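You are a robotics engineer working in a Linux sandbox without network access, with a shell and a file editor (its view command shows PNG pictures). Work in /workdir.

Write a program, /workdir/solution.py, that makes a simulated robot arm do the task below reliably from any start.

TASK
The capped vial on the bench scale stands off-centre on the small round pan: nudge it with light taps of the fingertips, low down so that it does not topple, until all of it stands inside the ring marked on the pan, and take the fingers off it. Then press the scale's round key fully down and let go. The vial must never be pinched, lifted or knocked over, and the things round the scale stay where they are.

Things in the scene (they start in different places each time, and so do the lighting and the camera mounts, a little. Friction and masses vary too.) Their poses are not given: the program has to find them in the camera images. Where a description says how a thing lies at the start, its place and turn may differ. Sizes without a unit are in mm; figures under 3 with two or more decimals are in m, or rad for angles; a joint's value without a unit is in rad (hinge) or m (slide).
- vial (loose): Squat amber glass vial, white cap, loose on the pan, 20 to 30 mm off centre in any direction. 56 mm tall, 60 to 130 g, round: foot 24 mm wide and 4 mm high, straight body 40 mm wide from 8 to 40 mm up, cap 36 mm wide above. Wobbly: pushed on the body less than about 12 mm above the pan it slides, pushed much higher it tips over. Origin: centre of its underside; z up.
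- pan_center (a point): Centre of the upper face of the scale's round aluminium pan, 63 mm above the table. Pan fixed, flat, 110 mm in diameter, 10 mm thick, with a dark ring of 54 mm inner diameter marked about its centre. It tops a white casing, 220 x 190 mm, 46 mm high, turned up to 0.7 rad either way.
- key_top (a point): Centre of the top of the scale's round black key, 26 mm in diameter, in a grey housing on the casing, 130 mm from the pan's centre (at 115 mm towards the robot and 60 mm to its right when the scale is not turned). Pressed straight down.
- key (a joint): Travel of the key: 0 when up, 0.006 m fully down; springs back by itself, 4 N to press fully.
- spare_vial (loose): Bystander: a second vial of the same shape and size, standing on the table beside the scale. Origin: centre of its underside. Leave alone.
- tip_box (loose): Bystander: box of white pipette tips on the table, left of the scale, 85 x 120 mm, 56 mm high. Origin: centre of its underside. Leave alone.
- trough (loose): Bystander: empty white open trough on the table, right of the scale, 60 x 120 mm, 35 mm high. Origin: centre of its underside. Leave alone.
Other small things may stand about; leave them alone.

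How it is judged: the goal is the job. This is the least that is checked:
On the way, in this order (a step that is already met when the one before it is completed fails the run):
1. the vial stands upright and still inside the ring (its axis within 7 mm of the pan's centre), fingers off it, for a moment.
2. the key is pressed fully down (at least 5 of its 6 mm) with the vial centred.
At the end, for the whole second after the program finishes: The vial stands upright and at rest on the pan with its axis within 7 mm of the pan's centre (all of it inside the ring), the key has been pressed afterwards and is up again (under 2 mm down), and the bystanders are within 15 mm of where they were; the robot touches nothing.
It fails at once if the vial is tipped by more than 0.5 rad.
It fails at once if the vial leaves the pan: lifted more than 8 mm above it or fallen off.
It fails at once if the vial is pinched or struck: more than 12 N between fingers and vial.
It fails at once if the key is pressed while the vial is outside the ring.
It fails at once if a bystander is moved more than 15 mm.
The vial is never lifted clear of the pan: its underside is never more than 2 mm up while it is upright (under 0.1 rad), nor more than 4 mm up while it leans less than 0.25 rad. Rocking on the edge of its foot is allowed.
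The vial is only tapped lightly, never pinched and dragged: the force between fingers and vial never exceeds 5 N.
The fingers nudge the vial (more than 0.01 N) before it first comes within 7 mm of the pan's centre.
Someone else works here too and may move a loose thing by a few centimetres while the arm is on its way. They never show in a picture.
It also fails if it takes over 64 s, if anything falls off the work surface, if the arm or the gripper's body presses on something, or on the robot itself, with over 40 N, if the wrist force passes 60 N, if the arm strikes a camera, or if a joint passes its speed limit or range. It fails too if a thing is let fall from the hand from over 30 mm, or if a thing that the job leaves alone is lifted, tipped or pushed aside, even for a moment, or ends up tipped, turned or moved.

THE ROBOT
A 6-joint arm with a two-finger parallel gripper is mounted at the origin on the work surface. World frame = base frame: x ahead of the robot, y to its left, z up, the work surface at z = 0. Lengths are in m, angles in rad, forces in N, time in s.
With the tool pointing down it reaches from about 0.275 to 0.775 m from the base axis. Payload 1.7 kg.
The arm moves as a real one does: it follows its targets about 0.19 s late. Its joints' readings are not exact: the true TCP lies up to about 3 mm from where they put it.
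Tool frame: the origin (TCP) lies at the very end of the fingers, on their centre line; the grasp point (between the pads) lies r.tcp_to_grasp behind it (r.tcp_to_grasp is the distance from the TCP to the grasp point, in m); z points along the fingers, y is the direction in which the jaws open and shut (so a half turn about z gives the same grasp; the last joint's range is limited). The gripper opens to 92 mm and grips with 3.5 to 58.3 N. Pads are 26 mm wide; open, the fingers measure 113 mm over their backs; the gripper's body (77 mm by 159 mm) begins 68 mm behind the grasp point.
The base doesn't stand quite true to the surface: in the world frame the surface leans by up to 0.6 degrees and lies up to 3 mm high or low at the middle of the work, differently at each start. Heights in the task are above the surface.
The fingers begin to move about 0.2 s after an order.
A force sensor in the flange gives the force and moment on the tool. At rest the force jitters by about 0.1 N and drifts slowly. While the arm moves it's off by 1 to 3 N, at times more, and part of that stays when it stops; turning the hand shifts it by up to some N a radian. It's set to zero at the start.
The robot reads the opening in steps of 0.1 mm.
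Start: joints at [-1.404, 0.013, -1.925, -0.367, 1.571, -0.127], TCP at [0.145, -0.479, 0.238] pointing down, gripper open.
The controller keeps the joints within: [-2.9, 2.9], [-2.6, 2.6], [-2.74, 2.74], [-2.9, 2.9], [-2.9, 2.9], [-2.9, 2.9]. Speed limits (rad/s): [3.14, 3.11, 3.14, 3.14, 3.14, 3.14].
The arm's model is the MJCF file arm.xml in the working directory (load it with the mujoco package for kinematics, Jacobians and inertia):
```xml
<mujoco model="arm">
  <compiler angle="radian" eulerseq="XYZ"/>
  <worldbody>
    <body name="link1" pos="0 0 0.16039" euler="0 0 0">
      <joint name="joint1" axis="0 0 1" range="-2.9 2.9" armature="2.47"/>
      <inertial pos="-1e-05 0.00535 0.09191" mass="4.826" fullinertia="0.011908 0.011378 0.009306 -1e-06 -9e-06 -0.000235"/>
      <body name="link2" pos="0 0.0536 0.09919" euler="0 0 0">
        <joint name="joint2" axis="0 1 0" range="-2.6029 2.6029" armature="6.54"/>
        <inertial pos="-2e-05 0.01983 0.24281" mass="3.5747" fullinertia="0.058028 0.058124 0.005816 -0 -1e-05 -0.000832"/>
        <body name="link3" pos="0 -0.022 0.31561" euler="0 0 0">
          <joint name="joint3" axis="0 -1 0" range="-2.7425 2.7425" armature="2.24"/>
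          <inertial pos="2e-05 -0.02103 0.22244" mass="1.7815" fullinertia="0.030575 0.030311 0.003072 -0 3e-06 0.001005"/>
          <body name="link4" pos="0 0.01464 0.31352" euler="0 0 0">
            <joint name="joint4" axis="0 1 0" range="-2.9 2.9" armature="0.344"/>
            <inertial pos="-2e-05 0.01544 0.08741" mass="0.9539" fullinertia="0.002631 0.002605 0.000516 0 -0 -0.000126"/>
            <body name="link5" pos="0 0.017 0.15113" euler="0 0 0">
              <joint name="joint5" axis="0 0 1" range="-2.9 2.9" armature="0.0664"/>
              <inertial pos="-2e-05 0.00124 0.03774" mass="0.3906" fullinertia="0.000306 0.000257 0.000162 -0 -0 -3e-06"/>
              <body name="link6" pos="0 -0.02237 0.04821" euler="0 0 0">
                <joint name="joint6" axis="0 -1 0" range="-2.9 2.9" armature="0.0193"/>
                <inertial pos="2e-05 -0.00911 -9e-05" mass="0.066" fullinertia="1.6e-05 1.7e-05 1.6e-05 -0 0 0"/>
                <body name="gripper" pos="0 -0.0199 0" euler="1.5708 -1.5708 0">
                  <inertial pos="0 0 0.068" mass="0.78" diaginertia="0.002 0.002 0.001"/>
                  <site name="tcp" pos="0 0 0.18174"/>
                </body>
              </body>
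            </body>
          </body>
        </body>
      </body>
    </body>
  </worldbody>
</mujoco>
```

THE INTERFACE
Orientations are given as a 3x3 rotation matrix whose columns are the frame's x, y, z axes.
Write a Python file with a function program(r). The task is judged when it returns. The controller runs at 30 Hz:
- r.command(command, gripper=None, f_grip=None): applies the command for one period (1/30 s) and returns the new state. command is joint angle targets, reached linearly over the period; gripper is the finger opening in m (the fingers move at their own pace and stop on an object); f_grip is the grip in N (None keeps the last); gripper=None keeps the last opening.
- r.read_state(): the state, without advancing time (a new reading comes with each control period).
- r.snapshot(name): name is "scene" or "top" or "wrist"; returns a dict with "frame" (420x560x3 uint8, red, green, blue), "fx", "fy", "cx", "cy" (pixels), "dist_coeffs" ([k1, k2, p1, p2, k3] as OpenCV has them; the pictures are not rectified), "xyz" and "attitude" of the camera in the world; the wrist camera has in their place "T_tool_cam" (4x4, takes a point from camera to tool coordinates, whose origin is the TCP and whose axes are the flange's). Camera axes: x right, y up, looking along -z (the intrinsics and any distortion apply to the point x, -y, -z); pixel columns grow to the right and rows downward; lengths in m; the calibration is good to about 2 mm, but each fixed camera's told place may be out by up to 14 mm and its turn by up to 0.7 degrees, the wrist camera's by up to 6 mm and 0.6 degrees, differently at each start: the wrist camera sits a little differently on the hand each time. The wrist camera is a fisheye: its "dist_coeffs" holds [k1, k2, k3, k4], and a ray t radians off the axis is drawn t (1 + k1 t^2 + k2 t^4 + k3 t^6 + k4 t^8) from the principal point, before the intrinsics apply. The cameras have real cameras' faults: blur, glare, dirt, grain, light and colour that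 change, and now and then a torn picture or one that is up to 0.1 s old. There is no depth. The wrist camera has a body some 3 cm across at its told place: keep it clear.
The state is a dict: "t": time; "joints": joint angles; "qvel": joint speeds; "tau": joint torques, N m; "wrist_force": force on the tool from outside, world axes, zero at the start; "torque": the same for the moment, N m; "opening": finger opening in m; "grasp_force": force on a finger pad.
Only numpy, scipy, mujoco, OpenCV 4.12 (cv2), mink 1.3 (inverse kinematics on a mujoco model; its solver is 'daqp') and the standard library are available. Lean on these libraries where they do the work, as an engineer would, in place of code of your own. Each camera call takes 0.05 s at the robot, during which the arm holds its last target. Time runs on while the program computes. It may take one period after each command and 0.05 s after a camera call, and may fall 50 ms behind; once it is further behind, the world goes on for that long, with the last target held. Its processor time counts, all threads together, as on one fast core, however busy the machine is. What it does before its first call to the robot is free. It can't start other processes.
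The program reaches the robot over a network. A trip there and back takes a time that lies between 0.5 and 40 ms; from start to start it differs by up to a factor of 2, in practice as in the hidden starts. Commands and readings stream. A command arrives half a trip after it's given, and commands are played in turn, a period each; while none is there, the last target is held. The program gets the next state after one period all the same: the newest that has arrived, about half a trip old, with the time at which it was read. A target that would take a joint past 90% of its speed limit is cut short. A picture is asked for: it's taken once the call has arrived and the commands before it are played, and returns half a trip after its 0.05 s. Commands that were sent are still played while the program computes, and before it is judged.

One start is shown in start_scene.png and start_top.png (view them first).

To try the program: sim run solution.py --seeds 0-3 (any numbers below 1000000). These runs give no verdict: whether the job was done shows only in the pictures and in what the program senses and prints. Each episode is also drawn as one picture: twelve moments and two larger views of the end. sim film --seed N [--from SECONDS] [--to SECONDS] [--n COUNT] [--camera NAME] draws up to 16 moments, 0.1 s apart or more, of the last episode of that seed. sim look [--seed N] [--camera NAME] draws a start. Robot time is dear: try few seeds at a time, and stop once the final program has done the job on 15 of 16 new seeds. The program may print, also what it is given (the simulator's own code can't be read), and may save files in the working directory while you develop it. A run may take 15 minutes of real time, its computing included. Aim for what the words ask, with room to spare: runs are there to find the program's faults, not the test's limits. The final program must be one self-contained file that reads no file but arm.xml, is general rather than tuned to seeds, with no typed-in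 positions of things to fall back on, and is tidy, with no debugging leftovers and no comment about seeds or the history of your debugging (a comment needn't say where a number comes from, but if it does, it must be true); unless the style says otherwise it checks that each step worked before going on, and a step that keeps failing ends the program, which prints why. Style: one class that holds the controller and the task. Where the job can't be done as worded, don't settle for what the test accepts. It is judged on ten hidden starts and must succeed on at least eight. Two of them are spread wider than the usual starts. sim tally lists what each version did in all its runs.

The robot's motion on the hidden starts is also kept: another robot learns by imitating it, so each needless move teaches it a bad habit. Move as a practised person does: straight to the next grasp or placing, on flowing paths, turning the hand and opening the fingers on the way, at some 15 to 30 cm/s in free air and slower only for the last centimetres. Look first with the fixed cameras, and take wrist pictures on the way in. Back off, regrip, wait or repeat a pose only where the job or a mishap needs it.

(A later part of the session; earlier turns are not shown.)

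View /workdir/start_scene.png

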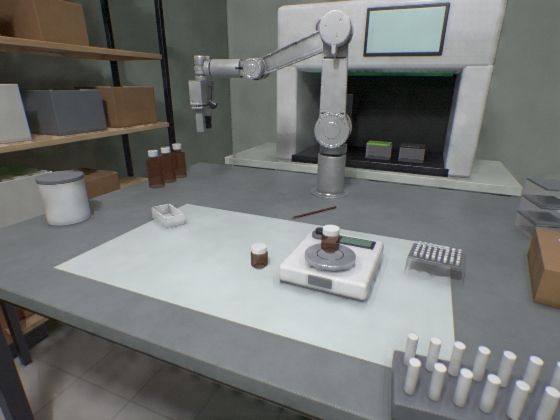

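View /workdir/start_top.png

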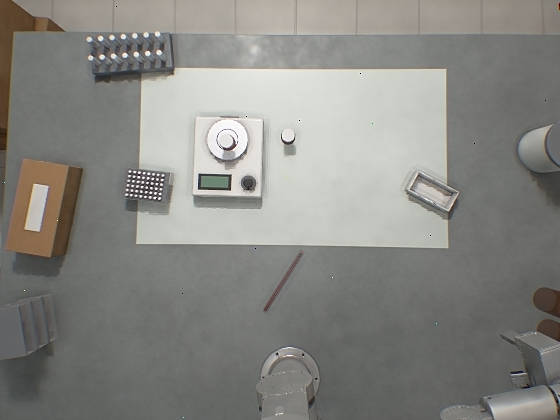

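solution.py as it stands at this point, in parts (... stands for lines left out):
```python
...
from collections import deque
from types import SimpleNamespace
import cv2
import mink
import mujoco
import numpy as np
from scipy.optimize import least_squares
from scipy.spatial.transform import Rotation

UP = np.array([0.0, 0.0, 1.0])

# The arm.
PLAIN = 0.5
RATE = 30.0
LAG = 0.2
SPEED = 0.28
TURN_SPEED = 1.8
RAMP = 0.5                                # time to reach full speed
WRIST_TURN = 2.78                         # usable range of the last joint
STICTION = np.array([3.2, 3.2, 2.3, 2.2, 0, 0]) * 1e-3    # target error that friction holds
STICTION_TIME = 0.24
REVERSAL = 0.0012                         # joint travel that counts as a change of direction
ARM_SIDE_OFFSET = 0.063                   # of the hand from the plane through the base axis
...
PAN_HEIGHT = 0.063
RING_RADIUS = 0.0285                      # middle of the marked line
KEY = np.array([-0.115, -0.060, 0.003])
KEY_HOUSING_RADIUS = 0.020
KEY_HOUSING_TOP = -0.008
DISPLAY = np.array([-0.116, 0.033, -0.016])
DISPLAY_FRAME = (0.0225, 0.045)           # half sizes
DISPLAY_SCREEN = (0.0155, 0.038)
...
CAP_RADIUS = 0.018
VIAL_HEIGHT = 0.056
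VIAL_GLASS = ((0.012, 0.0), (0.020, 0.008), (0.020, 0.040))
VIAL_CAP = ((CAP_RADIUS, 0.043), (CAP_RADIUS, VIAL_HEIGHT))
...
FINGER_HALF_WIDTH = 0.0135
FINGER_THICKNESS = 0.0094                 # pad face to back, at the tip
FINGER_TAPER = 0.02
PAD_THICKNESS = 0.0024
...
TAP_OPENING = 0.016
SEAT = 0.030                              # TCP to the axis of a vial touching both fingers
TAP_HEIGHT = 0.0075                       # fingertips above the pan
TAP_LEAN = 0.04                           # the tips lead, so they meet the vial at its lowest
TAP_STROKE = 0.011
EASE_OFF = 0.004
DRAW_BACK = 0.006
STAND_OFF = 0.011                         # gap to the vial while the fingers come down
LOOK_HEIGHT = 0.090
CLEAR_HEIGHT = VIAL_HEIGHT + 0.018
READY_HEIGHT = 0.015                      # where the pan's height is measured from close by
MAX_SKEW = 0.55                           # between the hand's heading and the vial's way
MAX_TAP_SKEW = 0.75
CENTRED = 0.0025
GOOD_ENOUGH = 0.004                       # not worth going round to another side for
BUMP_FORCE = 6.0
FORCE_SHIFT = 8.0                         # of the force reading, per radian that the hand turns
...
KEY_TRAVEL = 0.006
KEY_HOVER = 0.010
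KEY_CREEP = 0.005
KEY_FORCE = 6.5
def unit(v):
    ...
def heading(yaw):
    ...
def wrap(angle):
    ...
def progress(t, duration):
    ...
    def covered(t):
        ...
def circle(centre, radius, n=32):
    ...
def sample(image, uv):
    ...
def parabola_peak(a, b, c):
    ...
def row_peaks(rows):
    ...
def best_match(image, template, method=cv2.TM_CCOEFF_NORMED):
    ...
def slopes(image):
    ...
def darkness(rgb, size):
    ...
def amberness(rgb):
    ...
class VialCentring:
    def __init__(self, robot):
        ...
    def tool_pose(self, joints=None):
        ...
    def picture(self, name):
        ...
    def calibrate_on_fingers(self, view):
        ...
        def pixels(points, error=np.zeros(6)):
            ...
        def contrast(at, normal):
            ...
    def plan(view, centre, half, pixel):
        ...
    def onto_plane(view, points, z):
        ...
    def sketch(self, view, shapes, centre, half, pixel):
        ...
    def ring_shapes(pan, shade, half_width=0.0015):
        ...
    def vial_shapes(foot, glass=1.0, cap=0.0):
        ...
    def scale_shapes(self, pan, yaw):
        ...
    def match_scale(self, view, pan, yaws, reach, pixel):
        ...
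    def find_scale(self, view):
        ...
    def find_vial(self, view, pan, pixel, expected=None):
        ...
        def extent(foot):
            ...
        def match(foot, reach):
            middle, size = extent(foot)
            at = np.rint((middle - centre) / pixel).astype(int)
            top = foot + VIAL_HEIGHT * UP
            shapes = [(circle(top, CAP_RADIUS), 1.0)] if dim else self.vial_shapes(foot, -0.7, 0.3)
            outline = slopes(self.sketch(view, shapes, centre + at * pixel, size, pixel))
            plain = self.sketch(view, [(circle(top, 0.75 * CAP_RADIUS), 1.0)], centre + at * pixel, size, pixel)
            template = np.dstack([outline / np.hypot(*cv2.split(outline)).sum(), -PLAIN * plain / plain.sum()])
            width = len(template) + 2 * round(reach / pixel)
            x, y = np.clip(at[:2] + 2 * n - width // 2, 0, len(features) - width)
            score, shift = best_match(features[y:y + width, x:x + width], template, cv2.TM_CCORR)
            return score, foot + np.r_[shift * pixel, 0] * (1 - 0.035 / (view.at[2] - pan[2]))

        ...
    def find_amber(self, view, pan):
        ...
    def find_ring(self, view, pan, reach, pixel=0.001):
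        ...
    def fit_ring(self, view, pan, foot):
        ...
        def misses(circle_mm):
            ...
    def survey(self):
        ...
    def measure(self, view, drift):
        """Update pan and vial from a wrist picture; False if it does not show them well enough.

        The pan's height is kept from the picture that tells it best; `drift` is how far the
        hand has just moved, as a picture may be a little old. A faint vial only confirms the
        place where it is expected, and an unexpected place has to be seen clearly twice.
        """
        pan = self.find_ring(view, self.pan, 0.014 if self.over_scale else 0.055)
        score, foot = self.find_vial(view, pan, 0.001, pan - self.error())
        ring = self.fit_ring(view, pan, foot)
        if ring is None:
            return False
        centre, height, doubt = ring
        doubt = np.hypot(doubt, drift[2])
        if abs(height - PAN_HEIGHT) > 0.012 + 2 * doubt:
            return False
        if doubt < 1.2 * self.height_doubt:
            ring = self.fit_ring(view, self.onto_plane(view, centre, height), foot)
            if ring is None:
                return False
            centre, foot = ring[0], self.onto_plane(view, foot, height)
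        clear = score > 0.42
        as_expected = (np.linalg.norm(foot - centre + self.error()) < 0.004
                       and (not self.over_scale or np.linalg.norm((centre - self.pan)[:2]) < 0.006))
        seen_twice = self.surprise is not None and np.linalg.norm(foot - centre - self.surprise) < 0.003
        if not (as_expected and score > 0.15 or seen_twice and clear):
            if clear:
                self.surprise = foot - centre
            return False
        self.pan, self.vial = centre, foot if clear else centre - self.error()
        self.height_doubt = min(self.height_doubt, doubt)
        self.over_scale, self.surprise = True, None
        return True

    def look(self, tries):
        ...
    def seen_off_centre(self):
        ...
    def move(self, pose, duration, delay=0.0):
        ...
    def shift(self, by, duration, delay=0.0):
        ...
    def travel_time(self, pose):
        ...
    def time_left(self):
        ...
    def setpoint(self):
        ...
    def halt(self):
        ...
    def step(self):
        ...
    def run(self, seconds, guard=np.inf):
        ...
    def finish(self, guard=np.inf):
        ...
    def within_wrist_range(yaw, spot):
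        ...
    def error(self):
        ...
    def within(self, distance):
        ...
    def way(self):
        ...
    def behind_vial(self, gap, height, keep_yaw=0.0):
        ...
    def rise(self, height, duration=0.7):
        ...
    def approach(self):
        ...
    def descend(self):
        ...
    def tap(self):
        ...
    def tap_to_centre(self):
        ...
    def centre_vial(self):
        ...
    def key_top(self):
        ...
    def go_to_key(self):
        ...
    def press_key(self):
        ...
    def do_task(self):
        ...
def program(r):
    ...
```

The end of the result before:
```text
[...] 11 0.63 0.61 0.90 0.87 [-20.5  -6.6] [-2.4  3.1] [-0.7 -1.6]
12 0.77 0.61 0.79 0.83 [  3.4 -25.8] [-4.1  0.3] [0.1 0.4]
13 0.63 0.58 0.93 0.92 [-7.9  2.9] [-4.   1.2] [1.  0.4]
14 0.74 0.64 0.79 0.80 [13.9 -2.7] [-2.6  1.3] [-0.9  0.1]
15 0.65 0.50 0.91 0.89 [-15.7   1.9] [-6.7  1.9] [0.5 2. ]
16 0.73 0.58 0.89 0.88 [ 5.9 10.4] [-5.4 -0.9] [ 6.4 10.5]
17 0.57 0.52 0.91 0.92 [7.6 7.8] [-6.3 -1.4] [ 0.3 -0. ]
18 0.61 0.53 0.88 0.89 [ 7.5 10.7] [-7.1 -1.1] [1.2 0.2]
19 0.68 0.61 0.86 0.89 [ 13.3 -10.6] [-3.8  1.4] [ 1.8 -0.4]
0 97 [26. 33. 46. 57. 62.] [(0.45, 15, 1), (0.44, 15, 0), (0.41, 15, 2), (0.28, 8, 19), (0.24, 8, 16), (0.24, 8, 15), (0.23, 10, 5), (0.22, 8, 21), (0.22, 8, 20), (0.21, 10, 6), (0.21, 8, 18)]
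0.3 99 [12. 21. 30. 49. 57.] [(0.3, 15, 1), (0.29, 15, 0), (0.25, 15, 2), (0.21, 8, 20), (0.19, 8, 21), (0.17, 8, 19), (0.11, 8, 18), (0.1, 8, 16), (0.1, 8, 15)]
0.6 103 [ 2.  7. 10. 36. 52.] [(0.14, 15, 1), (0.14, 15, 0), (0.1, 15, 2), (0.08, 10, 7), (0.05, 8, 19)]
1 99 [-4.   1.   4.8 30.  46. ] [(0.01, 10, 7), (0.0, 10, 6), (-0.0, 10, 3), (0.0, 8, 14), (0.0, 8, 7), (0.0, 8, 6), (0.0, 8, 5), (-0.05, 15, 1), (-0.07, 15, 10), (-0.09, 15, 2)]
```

```bash
cd /workdir; python - <<'E'
s=open('solution.py').read()
def rep(a,b):
    global s
    assert a in s,a
    s=s.replace(a,b)
rep("PLAIN = 0.5\n","");rep("-PLAIN * plain","-0.5 * plain")
rep("clear = score > 0.42","clear = score > 0.35");rep("score > 0.15 or","score > 0.12 or")
open('solution.py','w').write(s)
E
cat solution.py
```

```text
"""Tap the vial into the ring on the scale's pan, then press the scale's key.

The top camera finds the scale and shows which way the vial has to go. The wrist camera,
calibrated against the fingers it sees, measures ring and vial on the way in and after each
tap. The fingers stand a little apart and tap side by side, so that the round vial cannot
slip off to either side. The key is pressed by feel.
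"""
from collections import deque
from types import SimpleNamespace

import cv2
import mink
import mujoco
import numpy as np
from scipy.optimize import least_squares
from scipy.spatial.transform import Rotation

UP = np.array([0.0, 0.0, 1.0])

# The arm.
RATE = 30.0
LAG = 0.2
SPEED = 0.28
TURN_SPEED = 1.8
RAMP = 0.5                                # time to reach full speed
WRIST_TURN = 2.78                         # usable range of the last joint
STICTION = np.array([3.2, 3.2, 2.3, 2.2, 0, 0]) * 1e-3    # target error that friction holds
STICTION_TIME = 0.24
REVERSAL = 0.0012                         # joint travel that counts as a change of direction
ARM_SIDE_OFFSET = 0.063                   # of the hand from the plane through the base axis

# The scale, in a frame at the pan's centre that turns with the casing.
PAN_HEIGHT = 0.063
RING_RADIUS = 0.0285                      # middle of the marked line
KEY = np.array([-0.115, -0.060, 0.003])
KEY_HOUSING_RADIUS = 0.020
KEY_HOUSING_TOP = -0.008
DISPLAY = np.array([-0.116, 0.033, -0.016])
DISPLAY_FRAME = (0.0225, 0.045)           # half sizes
DISPLAY_SCREEN = (0.0155, 0.038)

# The vial, as circles (radius, height).
CAP_RADIUS = 0.018
VIAL_HEIGHT = 0.056
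VIAL_GLASS = ((0.012, 0.0), (0.020, 0.008), (0.020, 0.040))
VIAL_CAP = ((CAP_RADIUS, 0.043), (CAP_RADIUS, VIAL_HEIGHT))

# The fingers, in the tool frame.
FINGER_HALF_WIDTH = 0.0135
FINGER_THICKNESS = 0.0094                 # pad face to back, at the tip
FINGER_TAPER = 0.02
PAD_THICKNESS = 0.0024

# Tapping.
TAP_OPENING = 0.016
SEAT = 0.030                              # TCP to the axis of a vial touching both fingers
TAP_HEIGHT = 0.0075                       # fingertips above the pan
TAP_LEAN = 0.04                           # the tips lead, so they meet the vial at its lowest
TAP_STROKE = 0.011
EASE_OFF = 0.004
DRAW_BACK = 0.006
STAND_OFF = 0.011                         # gap to the vial while the fingers come down
LOOK_HEIGHT = 0.090
CLEAR_HEIGHT = VIAL_HEIGHT + 0.018
READY_HEIGHT = 0.015                      # where the pan's height is measured from close by
MAX_SKEW = 0.55                           # between the hand's heading and the vial's way
MAX_TAP_SKEW = 0.75
CENTRED = 0.0025
GOOD_ENOUGH = 0.004                       # not worth going round to another side for
BUMP_FORCE = 6.0
FORCE_SHIFT = 8.0                         # of the force reading, per radian that the hand turns

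# Pressing.
KEY_TRAVEL = 0.006
KEY_HOVER = 0.010
KEY_CREEP = 0.005
KEY_FORCE = 6.5


def unit(v):
    return v / np.linalg.norm(v)


def heading(yaw):
    return np.array([np.cos(yaw), np.sin(yaw), 0.0])


def wrap(angle):
    return (angle + np.pi) % (2 * np.pi) - np.pi


def progress(t, duration):
    """Share of a stroke done at time t: the speed rises and falls as a cosine and is even between."""
    ramp = min(RAMP, duration / 2)

    def covered(t):
        rising = np.clip(t, 0, ramp)
        return (rising - ramp / np.pi * np.sin(np.pi * rising / ramp)) / 2 + max(t - ramp, 0)

    return (covered(t) - covered(t - duration + ramp)) / (duration - ramp)


def circle(centre, radius, n=32):
    a = np.linspace(0, 2 * np.pi, n, endpoint=False)
    return centre + radius * np.c_[np.cos(a), np.sin(a), np.zeros(n)]


def sample(image, uv):
    return cv2.remap(image, uv.astype(np.float32), None, cv2.INTER_LINEAR)


def parabola_peak(a, b, c):
    """Offset from the middle one of three equally spaced samples to their peak."""
    return np.clip(0.5 * (a - c) / np.minimum(a - 2 * b + c, -1e-9), -1, 1)


def row_peaks(rows):
    """Sub-sample place and height of the maximum of each row."""
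    i, k = np.arange(len(rows)), rows[:, 1:-1].argmax(1) + 1
    return k + parabola_peak(rows[i, k - 1], rows[i, k], rows[i, k + 1]), rows[i, k]


def best_match(image, template, method=cv2.TM_CCOEFF_NORMED):
    """Score and sub-pixel shift of the template from the middle of the image."""
    score = cv2.matchTemplate(image, template, method)
    _, best, _, (u, v) = cv2.minMaxLoc(score[1:-1, 1:-1])
    at = np.array([u + 1 + parabola_peak(*score[v + 1, u:u + 3]),
                   v + 1 + parabola_peak(*score[v:v + 3, u + 1])])
    return best, at - (np.array(score.shape[::-1]) - 1) / 2


def slopes(image):
    """Change per pixel along the columns and the rows, as two channels."""
    return cv2.merge([cv2.Sobel(image, cv2.CV_32F, dx, 1 - dx, scale=1 / 8) for dx in (1, 0)])


def darkness(rgb, size):
    """How much darker than their surroundings things under `size` pixels across are, 0 to 1."""
    grey = rgb.mean(2, dtype=np.float32)
    around = cv2.morphologyEx(grey, cv2.MORPH_CLOSE, np.ones((size, size), np.uint8))
    return (around - grey) / (around + 4)


def amberness(rgb):
    """Redness against the picture's own white, largely independent of brightness."""
    rgb = rgb.astype(np.float32)
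    white = rgb[::4, ::4].mean((0, 1)) + 1
    red, green, blue = cv2.split(rgb * (white.mean() / white))
    return np.clip((red - (green + blue) / 2 - 2) / (red + 0.2 * white.mean() + 10), 0, 0.3)


class VialCentring:
    def __init__(self, robot):
        cv2.setNumThreads(1)
        self.robot = robot
        self.model = mujoco.MjModel.from_xml_path("arm.xml")
        self.planned = mink.Configuration(self.model)
        self.measured = mink.Configuration(self.model)
        self.tcp_task = mink.FrameTask("tcp", "site", position_cost=1.0, orientation_cost=0.3)
        self.limits = [mink.ConfigurationLimit(self.model)]

        self.state = robot.read_state()
        self.planned.update(self.state["joints"])
        tool = self.tool_pose()
        # A hand pose is x, y, z of the TCP, the yaw of the tool's x axis and a lean along it.
        self.goal = np.r_[tool[:3, 3], np.arctan2(tool[1, 0], tool[0, 0]), 0.0]
        self.strokes = []
        self.recent_joints = deque([self.state["joints"]], maxlen=4)
        self.opening = self.state["opening"]
        self.turning = np.zeros(6)
        self.turning_met = np.zeros(6)

        self.finger_votes = 0.0
        self.finger_edges = []
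        self.camera_error = np.zeros(7)
        self.pan = self.vial = self.scale_yaw = self.scene_pan = self.surprise = None
        self.height_doubt = 0.0035
        self.over_scale = False
        self.tap_height = TAP_HEIGHT

    # ---------------------------------------------------------------- pictures

    def tool_pose(self, joints=None):
        self.measured.update(self.state["joints"] if joints is None else joints)
        return self.measured.get_transform_frame_to_world("tcp", "site").as_matrix()

    def picture(self, name):
        """A picture with its camera's pose in the world, in OpenCV's camera axes."""
        shot = self.robot.snapshot(name)
        self.state = self.robot.read_state()
        view = SimpleNamespace(
            rgb=shot["frame"], fisheye=name == "wrist", dist=np.asarray(shot["dist_coeffs"], float),
            K=np.array([[shot["fx"], 0, shot["cx"]], [0, shot["fy"], shot["cy"]], [0, 0, 1]]))
        flip = np.diag([1.0, -1.0, -1.0])
        if view.fisheye:
            mount = np.asarray(shot["T_tool_cam"])
            view.R, view.at = mount[:3, :3] @ flip, mount[:3, 3]
            fingers_still = abs(self.state["opening"] - self.opening) < 0.0003
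            if fingers_still and len(self.finger_edges) < 150:
                self.calibrate_on_fingers(view)
            tool = self.tool_pose()
            view.R = tool[:3, :3] @ Rotation.from_rotvec(self.camera_error[3:6]).as_matrix() @ view.R
            view.at = tool[:3, :3] @ (view.at + self.camera_error[:3]) + tool[:3, 3]
        else:
            view.R, view.at = np.asarray(shot["attitude"]) @ flip, np.asarray(shot["xyz"])
        return view

    def calibrate_on_fingers(self, view):
        """Refine where the wrist camera sits on the hand from the outline of the fingers.

        `view` has the told pose in the tool frame. The unknowns are a shift, a turn and an
        apparent thickening of the outline; edge points of all pictures so far are used.
        """
        def pixels(points, error=np.zeros(6)):
            R = Rotation.from_rotvec(error[3:]).as_matrix() @ view.R
            local = (points - view.at - error[:3]) @ R
            return cv2.fisheye.projectPoints(local[None], np.zeros(3), np.zeros(3), view.K, view.dist)[0][0]

        points, along, outward = [], [], []
        for side in (-1, 1):
            back = self.state["opening"] / 2 + FINGER_THICKNESS
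            for up in np.linspace(0.003, 0.036, 14):
                points.append([FINGER_HALF_WIDTH, side * (back + FINGER_TAPER * up), -up])
                along.append([0, side * FINGER_TAPER, -1])
                outward.append([0, side, 0])
            for up in np.linspace(0.010, 0.036, 10):
                points.append([FINGER_HALF_WIDTH, side * (self.state["opening"] / 2 + PAD_THICKNESS), -up])
                along.append([0, 0, -1])
                outward.append([0, side, 0])
            for inset in np.linspace(0.0015, 0.005, 6):
                points.append([FINGER_HALF_WIDTH, side * (back - inset), 0])
                along.append([0, 1, 0])
                outward.append([0, 0, 1])
        points = np.array(points)
        uv = pixels(points)
        normal = (pixels(points + 1e-4 * np.array(along)) - uv) @ [[0, 1], [-1, 0]]
        normal *= np.sign(np.sum(normal * (pixels(points + 1e-4 * np.array(outward)) - uv), 1))[:, None]
        normal /= np.linalg.norm(normal, axis=1)[:, None]
        jacobian = np.stack([(pixels(points, 1e-4 * e) - uv) / 1e-4 for e in np.eye(6)])

        grey = cv2.GaussianBlur(view.rgb.mean(2, dtype=np.float32), (0, 0), 0.8)

        def contrast(at, normal):
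            outer, inner = sample(grey, at + normal), sample(grey, at - normal)
            return outer - inner, outer + inner + 6

        shifts = np.mgrid[-8:9, -8:9, -7:8:2].reshape(3, -1).T * 1e-3
        trials = (uv + np.tensordot(shifts, jacobian[:3], 1)).astype(np.float32)
        step, level = contrast(trials, 1.5 * normal.astype(np.float32))
        self.finger_votes += np.tanh(4 * step / level).sum(1)
        coarse = trials[self.finger_votes.argmax()]

        offsets = np.arange(-4, 4.1, 0.5)
        step, level = contrast(coarse[:, None] + offsets[:, None] * normal[:, None], normal[:, None])
        place, height = row_peaks(step)
        seen = (height > 0.06 * level.mean(1)) & (np.abs(place - 8) < 7)
        edge = coarse + (offsets[0] + 0.5 * place)[:, None] * normal
        rows = np.c_[np.einsum("kij,ij->ik", jacobian, normal), np.ones(len(uv)), np.sum((edge - uv) * normal, 1)]
        self.finger_edges.extend(rows[seen])
        if len(self.finger_edges) < 20:
            return

        rows = np.array(self.finger_edges)
        spread = np.array([0.004] * 3 + [0.005] * 3 + [0.4])
        A, b = rows[:, :7] * spread, rows[:, 7]
        x = np.r_[shifts[self.finger_votes.argmax()], np.zeros(4)] / spread
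        for tolerance in (3, 2, 1, 0.7, 0.5, 0.5):
            weighted = A.T / (1 + ((A @ x - b) / tolerance) ** 2) ** 2
            x = np.linalg.solve(weighted @ A + 0.3 * np.eye(7), weighted @ b)
        self.camera_error = x * spread

    @staticmethod
    def plan(view, centre, half, pixel):
        """The picture redrawn on the level plane through `centre`; columns along x, rows along y."""
        n = round(half / pixel)
        corner = centre - [n * pixel, n * pixel, 0] - view.at
        to_ray = view.R.T @ np.c_[[pixel, 0, 0], [0, pixel, 0], corner]
        make = cv2.fisheye.initUndistortRectifyMap if view.fisheye else cv2.initUndistortRectifyMap
        maps = make(view.K, view.dist, np.linalg.inv(to_ray), np.eye(3), (2 * n + 1,) * 2, cv2.CV_32FC1)
        return cv2.remap(view.rgb, *maps, cv2.INTER_LINEAR, borderMode=cv2.BORDER_REPLICATE)

    @staticmethod
    def onto_plane(view, points, z):
        """Where the camera sees `points` against the level plane at height z."""
        ray = points - view.at
        return view.at + ray * (z - view.at[2]) / ray[..., 2:]

    def sketch(self, view, shapes, centre, half, pixel):
        """How convex shapes, each (corner points, shade), would look in `plan`."""
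        n, fine = round(half / pixel), 3
        canvas = np.zeros((fine * (2 * n + 1),) * 2, np.float32)
        for points, shade in shapes:
            at = ((self.onto_plane(view, points, centre[2]) - centre)[:, :2] / pixel + n) * fine + 1
            cv2.fillConvexPoly(canvas, cv2.convexHull(np.rint(16 * at).astype(np.int32)), shade, shift=4)
        return cv2.resize(canvas, (2 * n + 1,) * 2, interpolation=cv2.INTER_AREA)

    @staticmethod
    def ring_shapes(pan, shade, half_width=0.0015):
        return [(circle(pan, RING_RADIUS + half_width), shade), (circle(pan, RING_RADIUS - half_width), 0.0)]

    @staticmethod
    def vial_shapes(foot, glass=1.0, cap=0.0):
        return [(np.vstack([circle(foot + h * UP, r) for r, h in part]), shade)
                for part, shade in ((VIAL_GLASS, glass), (VIAL_CAP, cap))]

    def scale_shapes(self, pan, yaw):
        turn = Rotation.from_euler("z", yaw).as_matrix()
        corners = np.array([[1, 1, 0], [1, -1, 0], [-1, -1, 0], [-1, 1, 0]])
        return self.ring_shapes(pan, 0.6) + [
            (pan + (DISPLAY + corners * [*DISPLAY_FRAME, 0]) @ turn.T, 1.0),
            (pan + (DISPLAY + corners * [*DISPLAY_SCREEN, 0]) @ turn.T, 0.5),
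            (circle(pan + turn @ [*KEY[:2], KEY_HOUSING_TOP], KEY_HOUSING_RADIUS), 0.9)]

    def match_scale(self, view, pan, yaws, reach, pixel):
        """Best (score, pan centre, yaw) of the scale's dark marks within `reach` of `pan`."""
        middle, half = pan - 0.06 * heading(np.mean(yaws)), 0.13
        image = darkness(self.plan(view, middle, half + reach, pixel), round(0.055 / pixel) | 1)
        found = []
        for yaw in yaws:
            centre = middle + 0.06 * heading(yaw)
            score, shift = best_match(image, self.sketch(view, self.scale_shapes(centre, yaw), middle, half, pixel))
            found.append((score, centre + np.r_[shift * pixel, 0], yaw))
        return max(found, key=lambda f: f[0])

    def find_scale(self, view):
        """Search the arm's whole working area; returns (score, pan centre, yaw)."""
        _, pan, yaw = self.match_scale(view, np.array([0.58, 0, PAN_HEIGHT]), np.arange(-1.2, 1.21, 0.1), 0.32, 0.004)
        return self.match_scale(view, pan, yaw + np.arange(-0.09, 0.091, 0.015), 0.016, 0.002)

    def find_vial(self, view, pan, pixel, expected=None):
        """(score, foot) of the vial seen from above, by the directions of its edges.
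< truncated lines 332-420 >
...(1 + np.median(beside[seen])))
        covariance = np.linalg.inv(slope.T @ slope) * scatter ** 2
        x, y, radius = 1e-3 * free.x
        distance = view.at[2] - pan[2]
        centre = np.array([x, y]) + covariance[2, :2] / covariance[2, 2] * (RING_RADIUS - radius)
        return (pan + np.r_[centre, 0], view.at[2] - distance * RING_RADIUS / radius,
                np.sqrt(covariance[2, 2]) * distance / RING_RADIUS)

    def survey(self):
        """Find scale and vial with the fixed cameras, before the arm moves."""
        for _ in range(4):
            top = self.picture("top")
            scale_score, pan, yaw = self.find_scale(top)
            if scale_score > 0.35:
                self.scale_yaw = yaw
                self.pan = self.find_ring(top, pan, 0.005)
                vial_score, self.vial = self.find_vial(top, self.pan, 0.0015)
                if vial_score > 0.4:
                    break
        if self.pan is None:
            raise RuntimeError("the top camera does not show the scale")
        # Seeing the same vial in the scene camera ties that camera's picture to the pan.
        scene = self.picture("scene")
        _, pan, _ = self.match_scale(scene, self.pan, [self.scale_yaw], 0.07, 0.002)
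        score, foot = self.find_amber(scene, pan)
        tied = foot - (self.vial - self.pan)
        self.scene_pan = tied if score > 0.6 and np.linalg.norm(tied - pan) < 0.02 else None
        self.picture("wrist")  # the open fingers calibrate the wrist camera

    def measure(self, view, drift):
        """Update pan and vial from a wrist picture; False if it does not show them well enough.

        The pan's height is kept from the picture that tells it best; `drift` is how far the
        hand has just moved, as a picture may be a little old. A faint vial only confirms the
        place where it is expected, and an unexpected place has to be seen clearly twice.
        """
        pan = self.find_ring(view, self.pan, 0.014 if self.over_scale else 0.055)
        score, foot = self.find_vial(view, pan, 0.001, pan - self.error())
        ring = self.fit_ring(view, pan, foot)
        if ring is None:
            return False
        centre, height, doubt = ring
        doubt = np.hypot(doubt, drift[2])
        if abs(height - PAN_HEIGHT) > 0.012 + 2 * doubt:
            return False
        if doubt < 1.2 * self.height_doubt:
            ring = self.fit_ring(view, self.onto_plane(view, centre, height), foot)
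            if ring is None:
                return False
            centre, foot = ring[0], self.onto_plane(view, foot, height)
        clear = score > 0.35
        as_expected = (np.linalg.norm(foot - centre + self.error()) < 0.004
                       and (not self.over_scale or np.linalg.norm((centre - self.pan)[:2]) < 0.006))
        seen_twice = self.surprise is not None and np.linalg.norm(foot - centre - self.surprise) < 0.003
        if not (as_expected and score > 0.12 or seen_twice and clear):
            if clear:
                self.surprise = foot - centre
            return False
        self.pan, self.vial = centre, foot if clear else centre - self.error()
        self.height_doubt = min(self.height_doubt, doubt)
        self.over_scale, self.surprise = True, None
        return True

    def look(self, tries):
        """Take wrist pictures until one serves. Dim ones from a still hand are added up."""
        light = None
        for _ in range(tries):
            drift = self.tool_pose()[:3, 3] - self.tool_pose(self.recent_joints[0])[:3, 3]
            view = self.picture("wrist")
            if light is not None and light.mean() < 25 and np.linalg.norm(drift) < 0.001:
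                view.rgb = cv2.add(light, view.rgb)
            light = view.rgb
            if self.measure(view, drift):
                return True
            self.run(2 / RATE)
        return False

    def seen_off_centre(self):
        """The vial's offset if the scene camera shows that it has left the ring again, or None."""
        if self.scene_pan is None:
            return None
        for _ in range(2):
            score, foot = self.find_amber(self.picture("scene"), self.scene_pan)
            if score < 0.6 or np.linalg.norm(foot - self.scene_pan) < 0.013:
                return None
        return foot - self.scene_pan

    # ------------------------------------------------------------------ motion

    def move(self, pose, duration, delay=0.0):
        """Add a smooth stroke from the last goal to `pose`; strokes that overlap blend."""
        self.strokes.append(SimpleNamespace(span=pose - self.goal, duration=duration, clock=-delay))
        self.goal = np.array(pose)

    def shift(self, by, duration, delay=0.0):
        self.move(self.goal + np.r_[by, 0, 0], duration, delay)

    def travel_time(self, pose):
        span = pose - self.goal
        cruise = max(np.linalg.norm(span[:3]) / SPEED, abs(span[3]) / TURN_SPEED)
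        return cruise + RAMP if cruise > RAMP else max(2 * np.sqrt(cruise * RAMP), 0.3)

    def time_left(self):
        return max((s.duration - s.clock for s in self.strokes), default=0.0)

    def setpoint(self):
        pose = self.goal.copy()
        for stroke in self.strokes:
            pose -= stroke.span * (1 - progress(stroke.clock, stroke.duration))
        return pose

    def halt(self):
        self.goal, self.strokes = self.setpoint(), []

    def step(self):
        """Play one control period of the strokes."""
        for stroke in self.strokes:
            stroke.clock += 1 / RATE
        self.strokes = [s for s in self.strokes if s.clock < s.duration]
        pose = self.setpoint()
        turn = Rotation.from_euler("ZYX", [pose[3], -pose[4], np.pi]).as_matrix()
        self.tcp_task.set_target(mink.SE3.from_rotation_and_translation(mink.SO3.from_matrix(turn), pose[:3]))
        before = self.planned.q
        for _ in range(2):
            velocity = mink.solve_ik(self.planned, [self.tcp_task], 1.0, "daqp", damping=1e-4, limits=self.limits)
            self.planned.integrate_inplace(velocity, 1.0)
        # A joint that reverses sticks until its servo has made up the friction: lead it for that time.
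        self.turning = np.clip(self.turning + (self.planned.q - before) / REVERSAL, -1, 1)
        lead = STICTION * (self.turning - self.turning_met)
        self.turning_met += (self.turning - self.turning_met) / (STICTION_TIME * RATE)
        self.state = self.robot.command(self.planned.q + lead, gripper=self.opening)
        self.recent_joints.append(self.state["joints"])

    def run(self, seconds, guard=np.inf):
        """Play the strokes for a time. Stops and returns False if the force changes by `guard`."""
        rest = self.state["wrist_force"]
        for _ in range(round(seconds * RATE)):
            self.step()
            if np.linalg.norm(self.state["wrist_force"] - rest) > guard:
                self.halt()
                return False
        return True

    def finish(self, guard=np.inf):
        """Play the strokes to their end and let the arm catch up."""
        if not self.run(self.time_left() + LAG, guard):
            return False
        for _ in range(round(RATE)):
            if np.linalg.norm(self.tool_pose()[:3, 3] - self.goal[:3]) < 0.004:
                return True
            self.step()
        raise RuntimeError("the hand does not get to where it is sent")

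    @staticmethod
    def within_wrist_range(yaw, spot):
        arm = np.arctan2(spot[1], spot[0]) - np.arcsin(ARM_SIDE_OFFSET / np.linalg.norm(spot[:2]))
        return np.clip(yaw, arm - WRIST_TURN, arm + WRIST_TURN)

    # -------------------------------------------------------------------- task

    def error(self):
        """The way the vial still has to go."""
        return self.pan - self.vial

    def within(self, distance):
        return np.linalg.norm(self.error()) < distance

    def way(self):
        return heading(self.goal[3]) if self.within(CENTRED) else unit(self.error())

    def behind_vial(self, gap, height, keep_yaw=0.0):
        """Hand pose `gap` short of touching the vial, facing the pan's centre as far as the wrist allows.

        The present yaw stays if it is within `keep_yaw` of that direction.
        """
        way = self.way()
        wanted, yaw = np.arctan2(way[1], way[0]), self.goal[3]
        if abs(wrap(wanted - yaw)) > keep_yaw:
            options = self.within_wrist_range(wanted + np.array([-2, 0, 2]) * np.pi, self.vial - (SEAT + gap) * way)
            options = options[np.abs(wrap(options - wanted)) < MAX_SKEW]
            yaw = options[np.argmin(np.abs(options - yaw) + 4 * np.abs(wrap(options - wanted)))]
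        return np.r_[self.vial - SEAT * heading(yaw) - gap * way + height * UP, yaw, TAP_LEAN]

    def rise(self, height, duration=0.7):
        """Draw back from the vial and start upwards, to a height above the pan."""
        climb = self.pan[2] + height - self.goal[2]
        if climb > 0.005:
            self.shift(-DRAW_BACK * heading(self.goal[3]), 0.35)
            self.shift(climb * UP, duration)

    def approach(self):
        """Arc to above the place behind the vial and look while arriving; again if the vial has been moved."""
        for _ in range(5):
            pose = self.behind_vial(STAND_OFF, LOOK_HEIGHT)
            dip = np.clip(self.goal[2] - pose[2], 0, 0.03)
            pose[2] += dip
            duration = self.travel_time(pose)
            self.move(pose, duration)
            self.shift(-dip * UP, 0.6, max(duration - 0.35, 0))
            self.run(self.time_left() + (-0.1 if dip > 0.01 else 0.1))
            if not self.look(tries=50):
                raise RuntimeError("the wrist camera does not show the ring and the vial")
            off = self.behind_vial(STAND_OFF, LOOK_HEIGHT, keep_yaw=0.1) - self.goal
            if np.linalg.norm(off[:2]) < 0.04 and abs(off[3]) < 0.5:
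                return
        raise RuntimeError("the vial does not stay in one place")

    def descend(self):
        """Come down behind the vial, in line by the time the fingertips pass its cap."""
        self.opening = TAP_OPENING
        pose = self.behind_vial(STAND_OFF, READY_HEIGHT, keep_yaw=0.1)
        in_line = np.r_[pose[:2], self.goal[2], pose[3:]]
        duration = max(self.travel_time(in_line), 0.4)
        self.move(in_line, duration)
        self.move(pose, 0.9, duration - 0.35)
        return self.finish(BUMP_FORCE + FORCE_SHIFT * abs(self.setpoint()[3] - pose[3]))

    def tap(self):
        """One light tap towards the centre, after which the fingers ease off."""
        distance, way = np.linalg.norm(self.error()), self.way()
        stroke = distance / np.ceil(distance / TAP_STROKE)
        touch = self.behind_vial(0.0, self.tap_height, keep_yaw=np.pi)
        delay = 0.0
        if np.linalg.norm((touch - self.goal)[:3]) > 2 * EASE_OFF:
            self.move(touch - np.r_[EASE_OFF * way, 0, 0], 0.5)
            delay = 0.3
        self.move(touch + np.r_[stroke * way, 0, 0], 0.55, delay)
        self.shift(-EASE_OFF * way, 0.25, self.time_left())
        self.vial = self.vial + stroke * way
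        rest = self.state["wrist_force"][2]
        if self.finish(BUMP_FORCE):
            return True
        if self.state["wrist_force"][2] - rest > BUMP_FORCE / 2:  # a fingertip met the pan
            self.tap_height += 0.003
        return False

    def tap_to_centre(self):
        """Tap until the vial is seen centred; False if the hand has to come at it afresh."""
        for _ in range(8):
            seen = self.look(tries=10 if self.within(CENTRED) else 3)
            ahead = heading(self.goal[3])
            beside = np.cross(UP, ahead) @ (self.vial - self.goal[:3])
            if self.within(CENTRED) or self.way() @ ahead < np.cos(MAX_TAP_SKEW) or abs(beside) > 0.012:
                return seen and self.within(GOOD_ENOUGH)
            if not self.tap():
                return False
        raise RuntimeError("the taps do not bring the vial to the centre")

    def centre_vial(self):
        for _ in range(4):
            self.approach()
            if self.within(GOOD_ENOUGH) or (self.descend() and self.tap_to_centre()):
                return
            self.rise(LOOK_HEIGHT)
            self.run(self.time_left() - 0.15)
        raise RuntimeError("the vial could not be centred")

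    def key_top(self):
        return self.pan + Rotation.from_euler("z", self.scale_yaw).apply(KEY)

    def go_to_key(self):
        """Arc over to the key, as high as the vial makes necessary, shutting the fingers on the way."""
        key = self.key_top()
        above = np.r_[key + KEY_HOVER * UP, self.within_wrist_range(self.goal[3], key), 0.0]
        back = -DRAW_BACK * heading(self.goal[3])
        path = np.linspace(self.goal[:2] + back[:2], above[:2], 30)
        distance = np.linalg.norm(path - self.vial[:2], axis=1)
        passes_vial = distance.min() < 0.05 and distance.argmin() > 0
        if passes_vial:
            self.rise(CLEAR_HEIGHT)
            self.run(0.45)
        else:
            self.rise(0.035, 0.5)
            self.run(0.2)
        self.opening = 0.0
        across = np.r_[above[:2], self.goal[2], above[3:]]
        duration = self.travel_time(across)
        self.move(across, duration)
        self.move(above, 0.7, duration - (0.4 if passes_vial else 0.5))
        if not self.finish(3 * BUMP_FORCE):
            raise RuntimeError("the hand met something on the way to the key")

    def press_key(self):
        """Press until the key meets its stop, which shows as a force well above its spring's."""
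        bottom = self.key_top()[2] - KEY_TRAVEL
        margin = 0.0025 + self.height_doubt
        for _ in range(3):
            rest = self.state["wrist_force"][2]
            self.shift((bottom + margin - self.goal[2]) * UP, 0.55)
            while self.state["wrist_force"][2] - rest < KEY_FORCE and self.goal[2] > bottom - 0.010:
                if self.time_left() < 0.2:
                    self.goal[2] -= KEY_CREEP / RATE
                self.step()
            self.halt()
            stopped = self.state["wrist_force"][2] - rest >= KEY_FORCE
            pressed = stopped and self.tool_pose()[2, 3] < bottom + margin + 0.002
            self.shift((bottom + KEY_TRAVEL + (0.04 if pressed else KEY_HOVER) - self.goal[2]) * UP, 0.8)
            self.finish()
            if pressed:
                return
        raise RuntimeError("the key does not go down to its stop")

    def do_task(self):
        self.survey()
        self.centre_vial()
        self.go_to_key()
        offset = self.seen_off_centre()
        if offset is not None:
            self.vial = self.pan + offset
            self.rise(LOOK_HEIGHT)
            self.run(self.time_left() - 0.15)
            self.centre_vial()
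            self.go_to_key()
        self.press_key()


def program(r):
    try:
        VialCentring(r).do_task()
    except RuntimeError as problem:
        print(f"Stopped: {problem}.")
```

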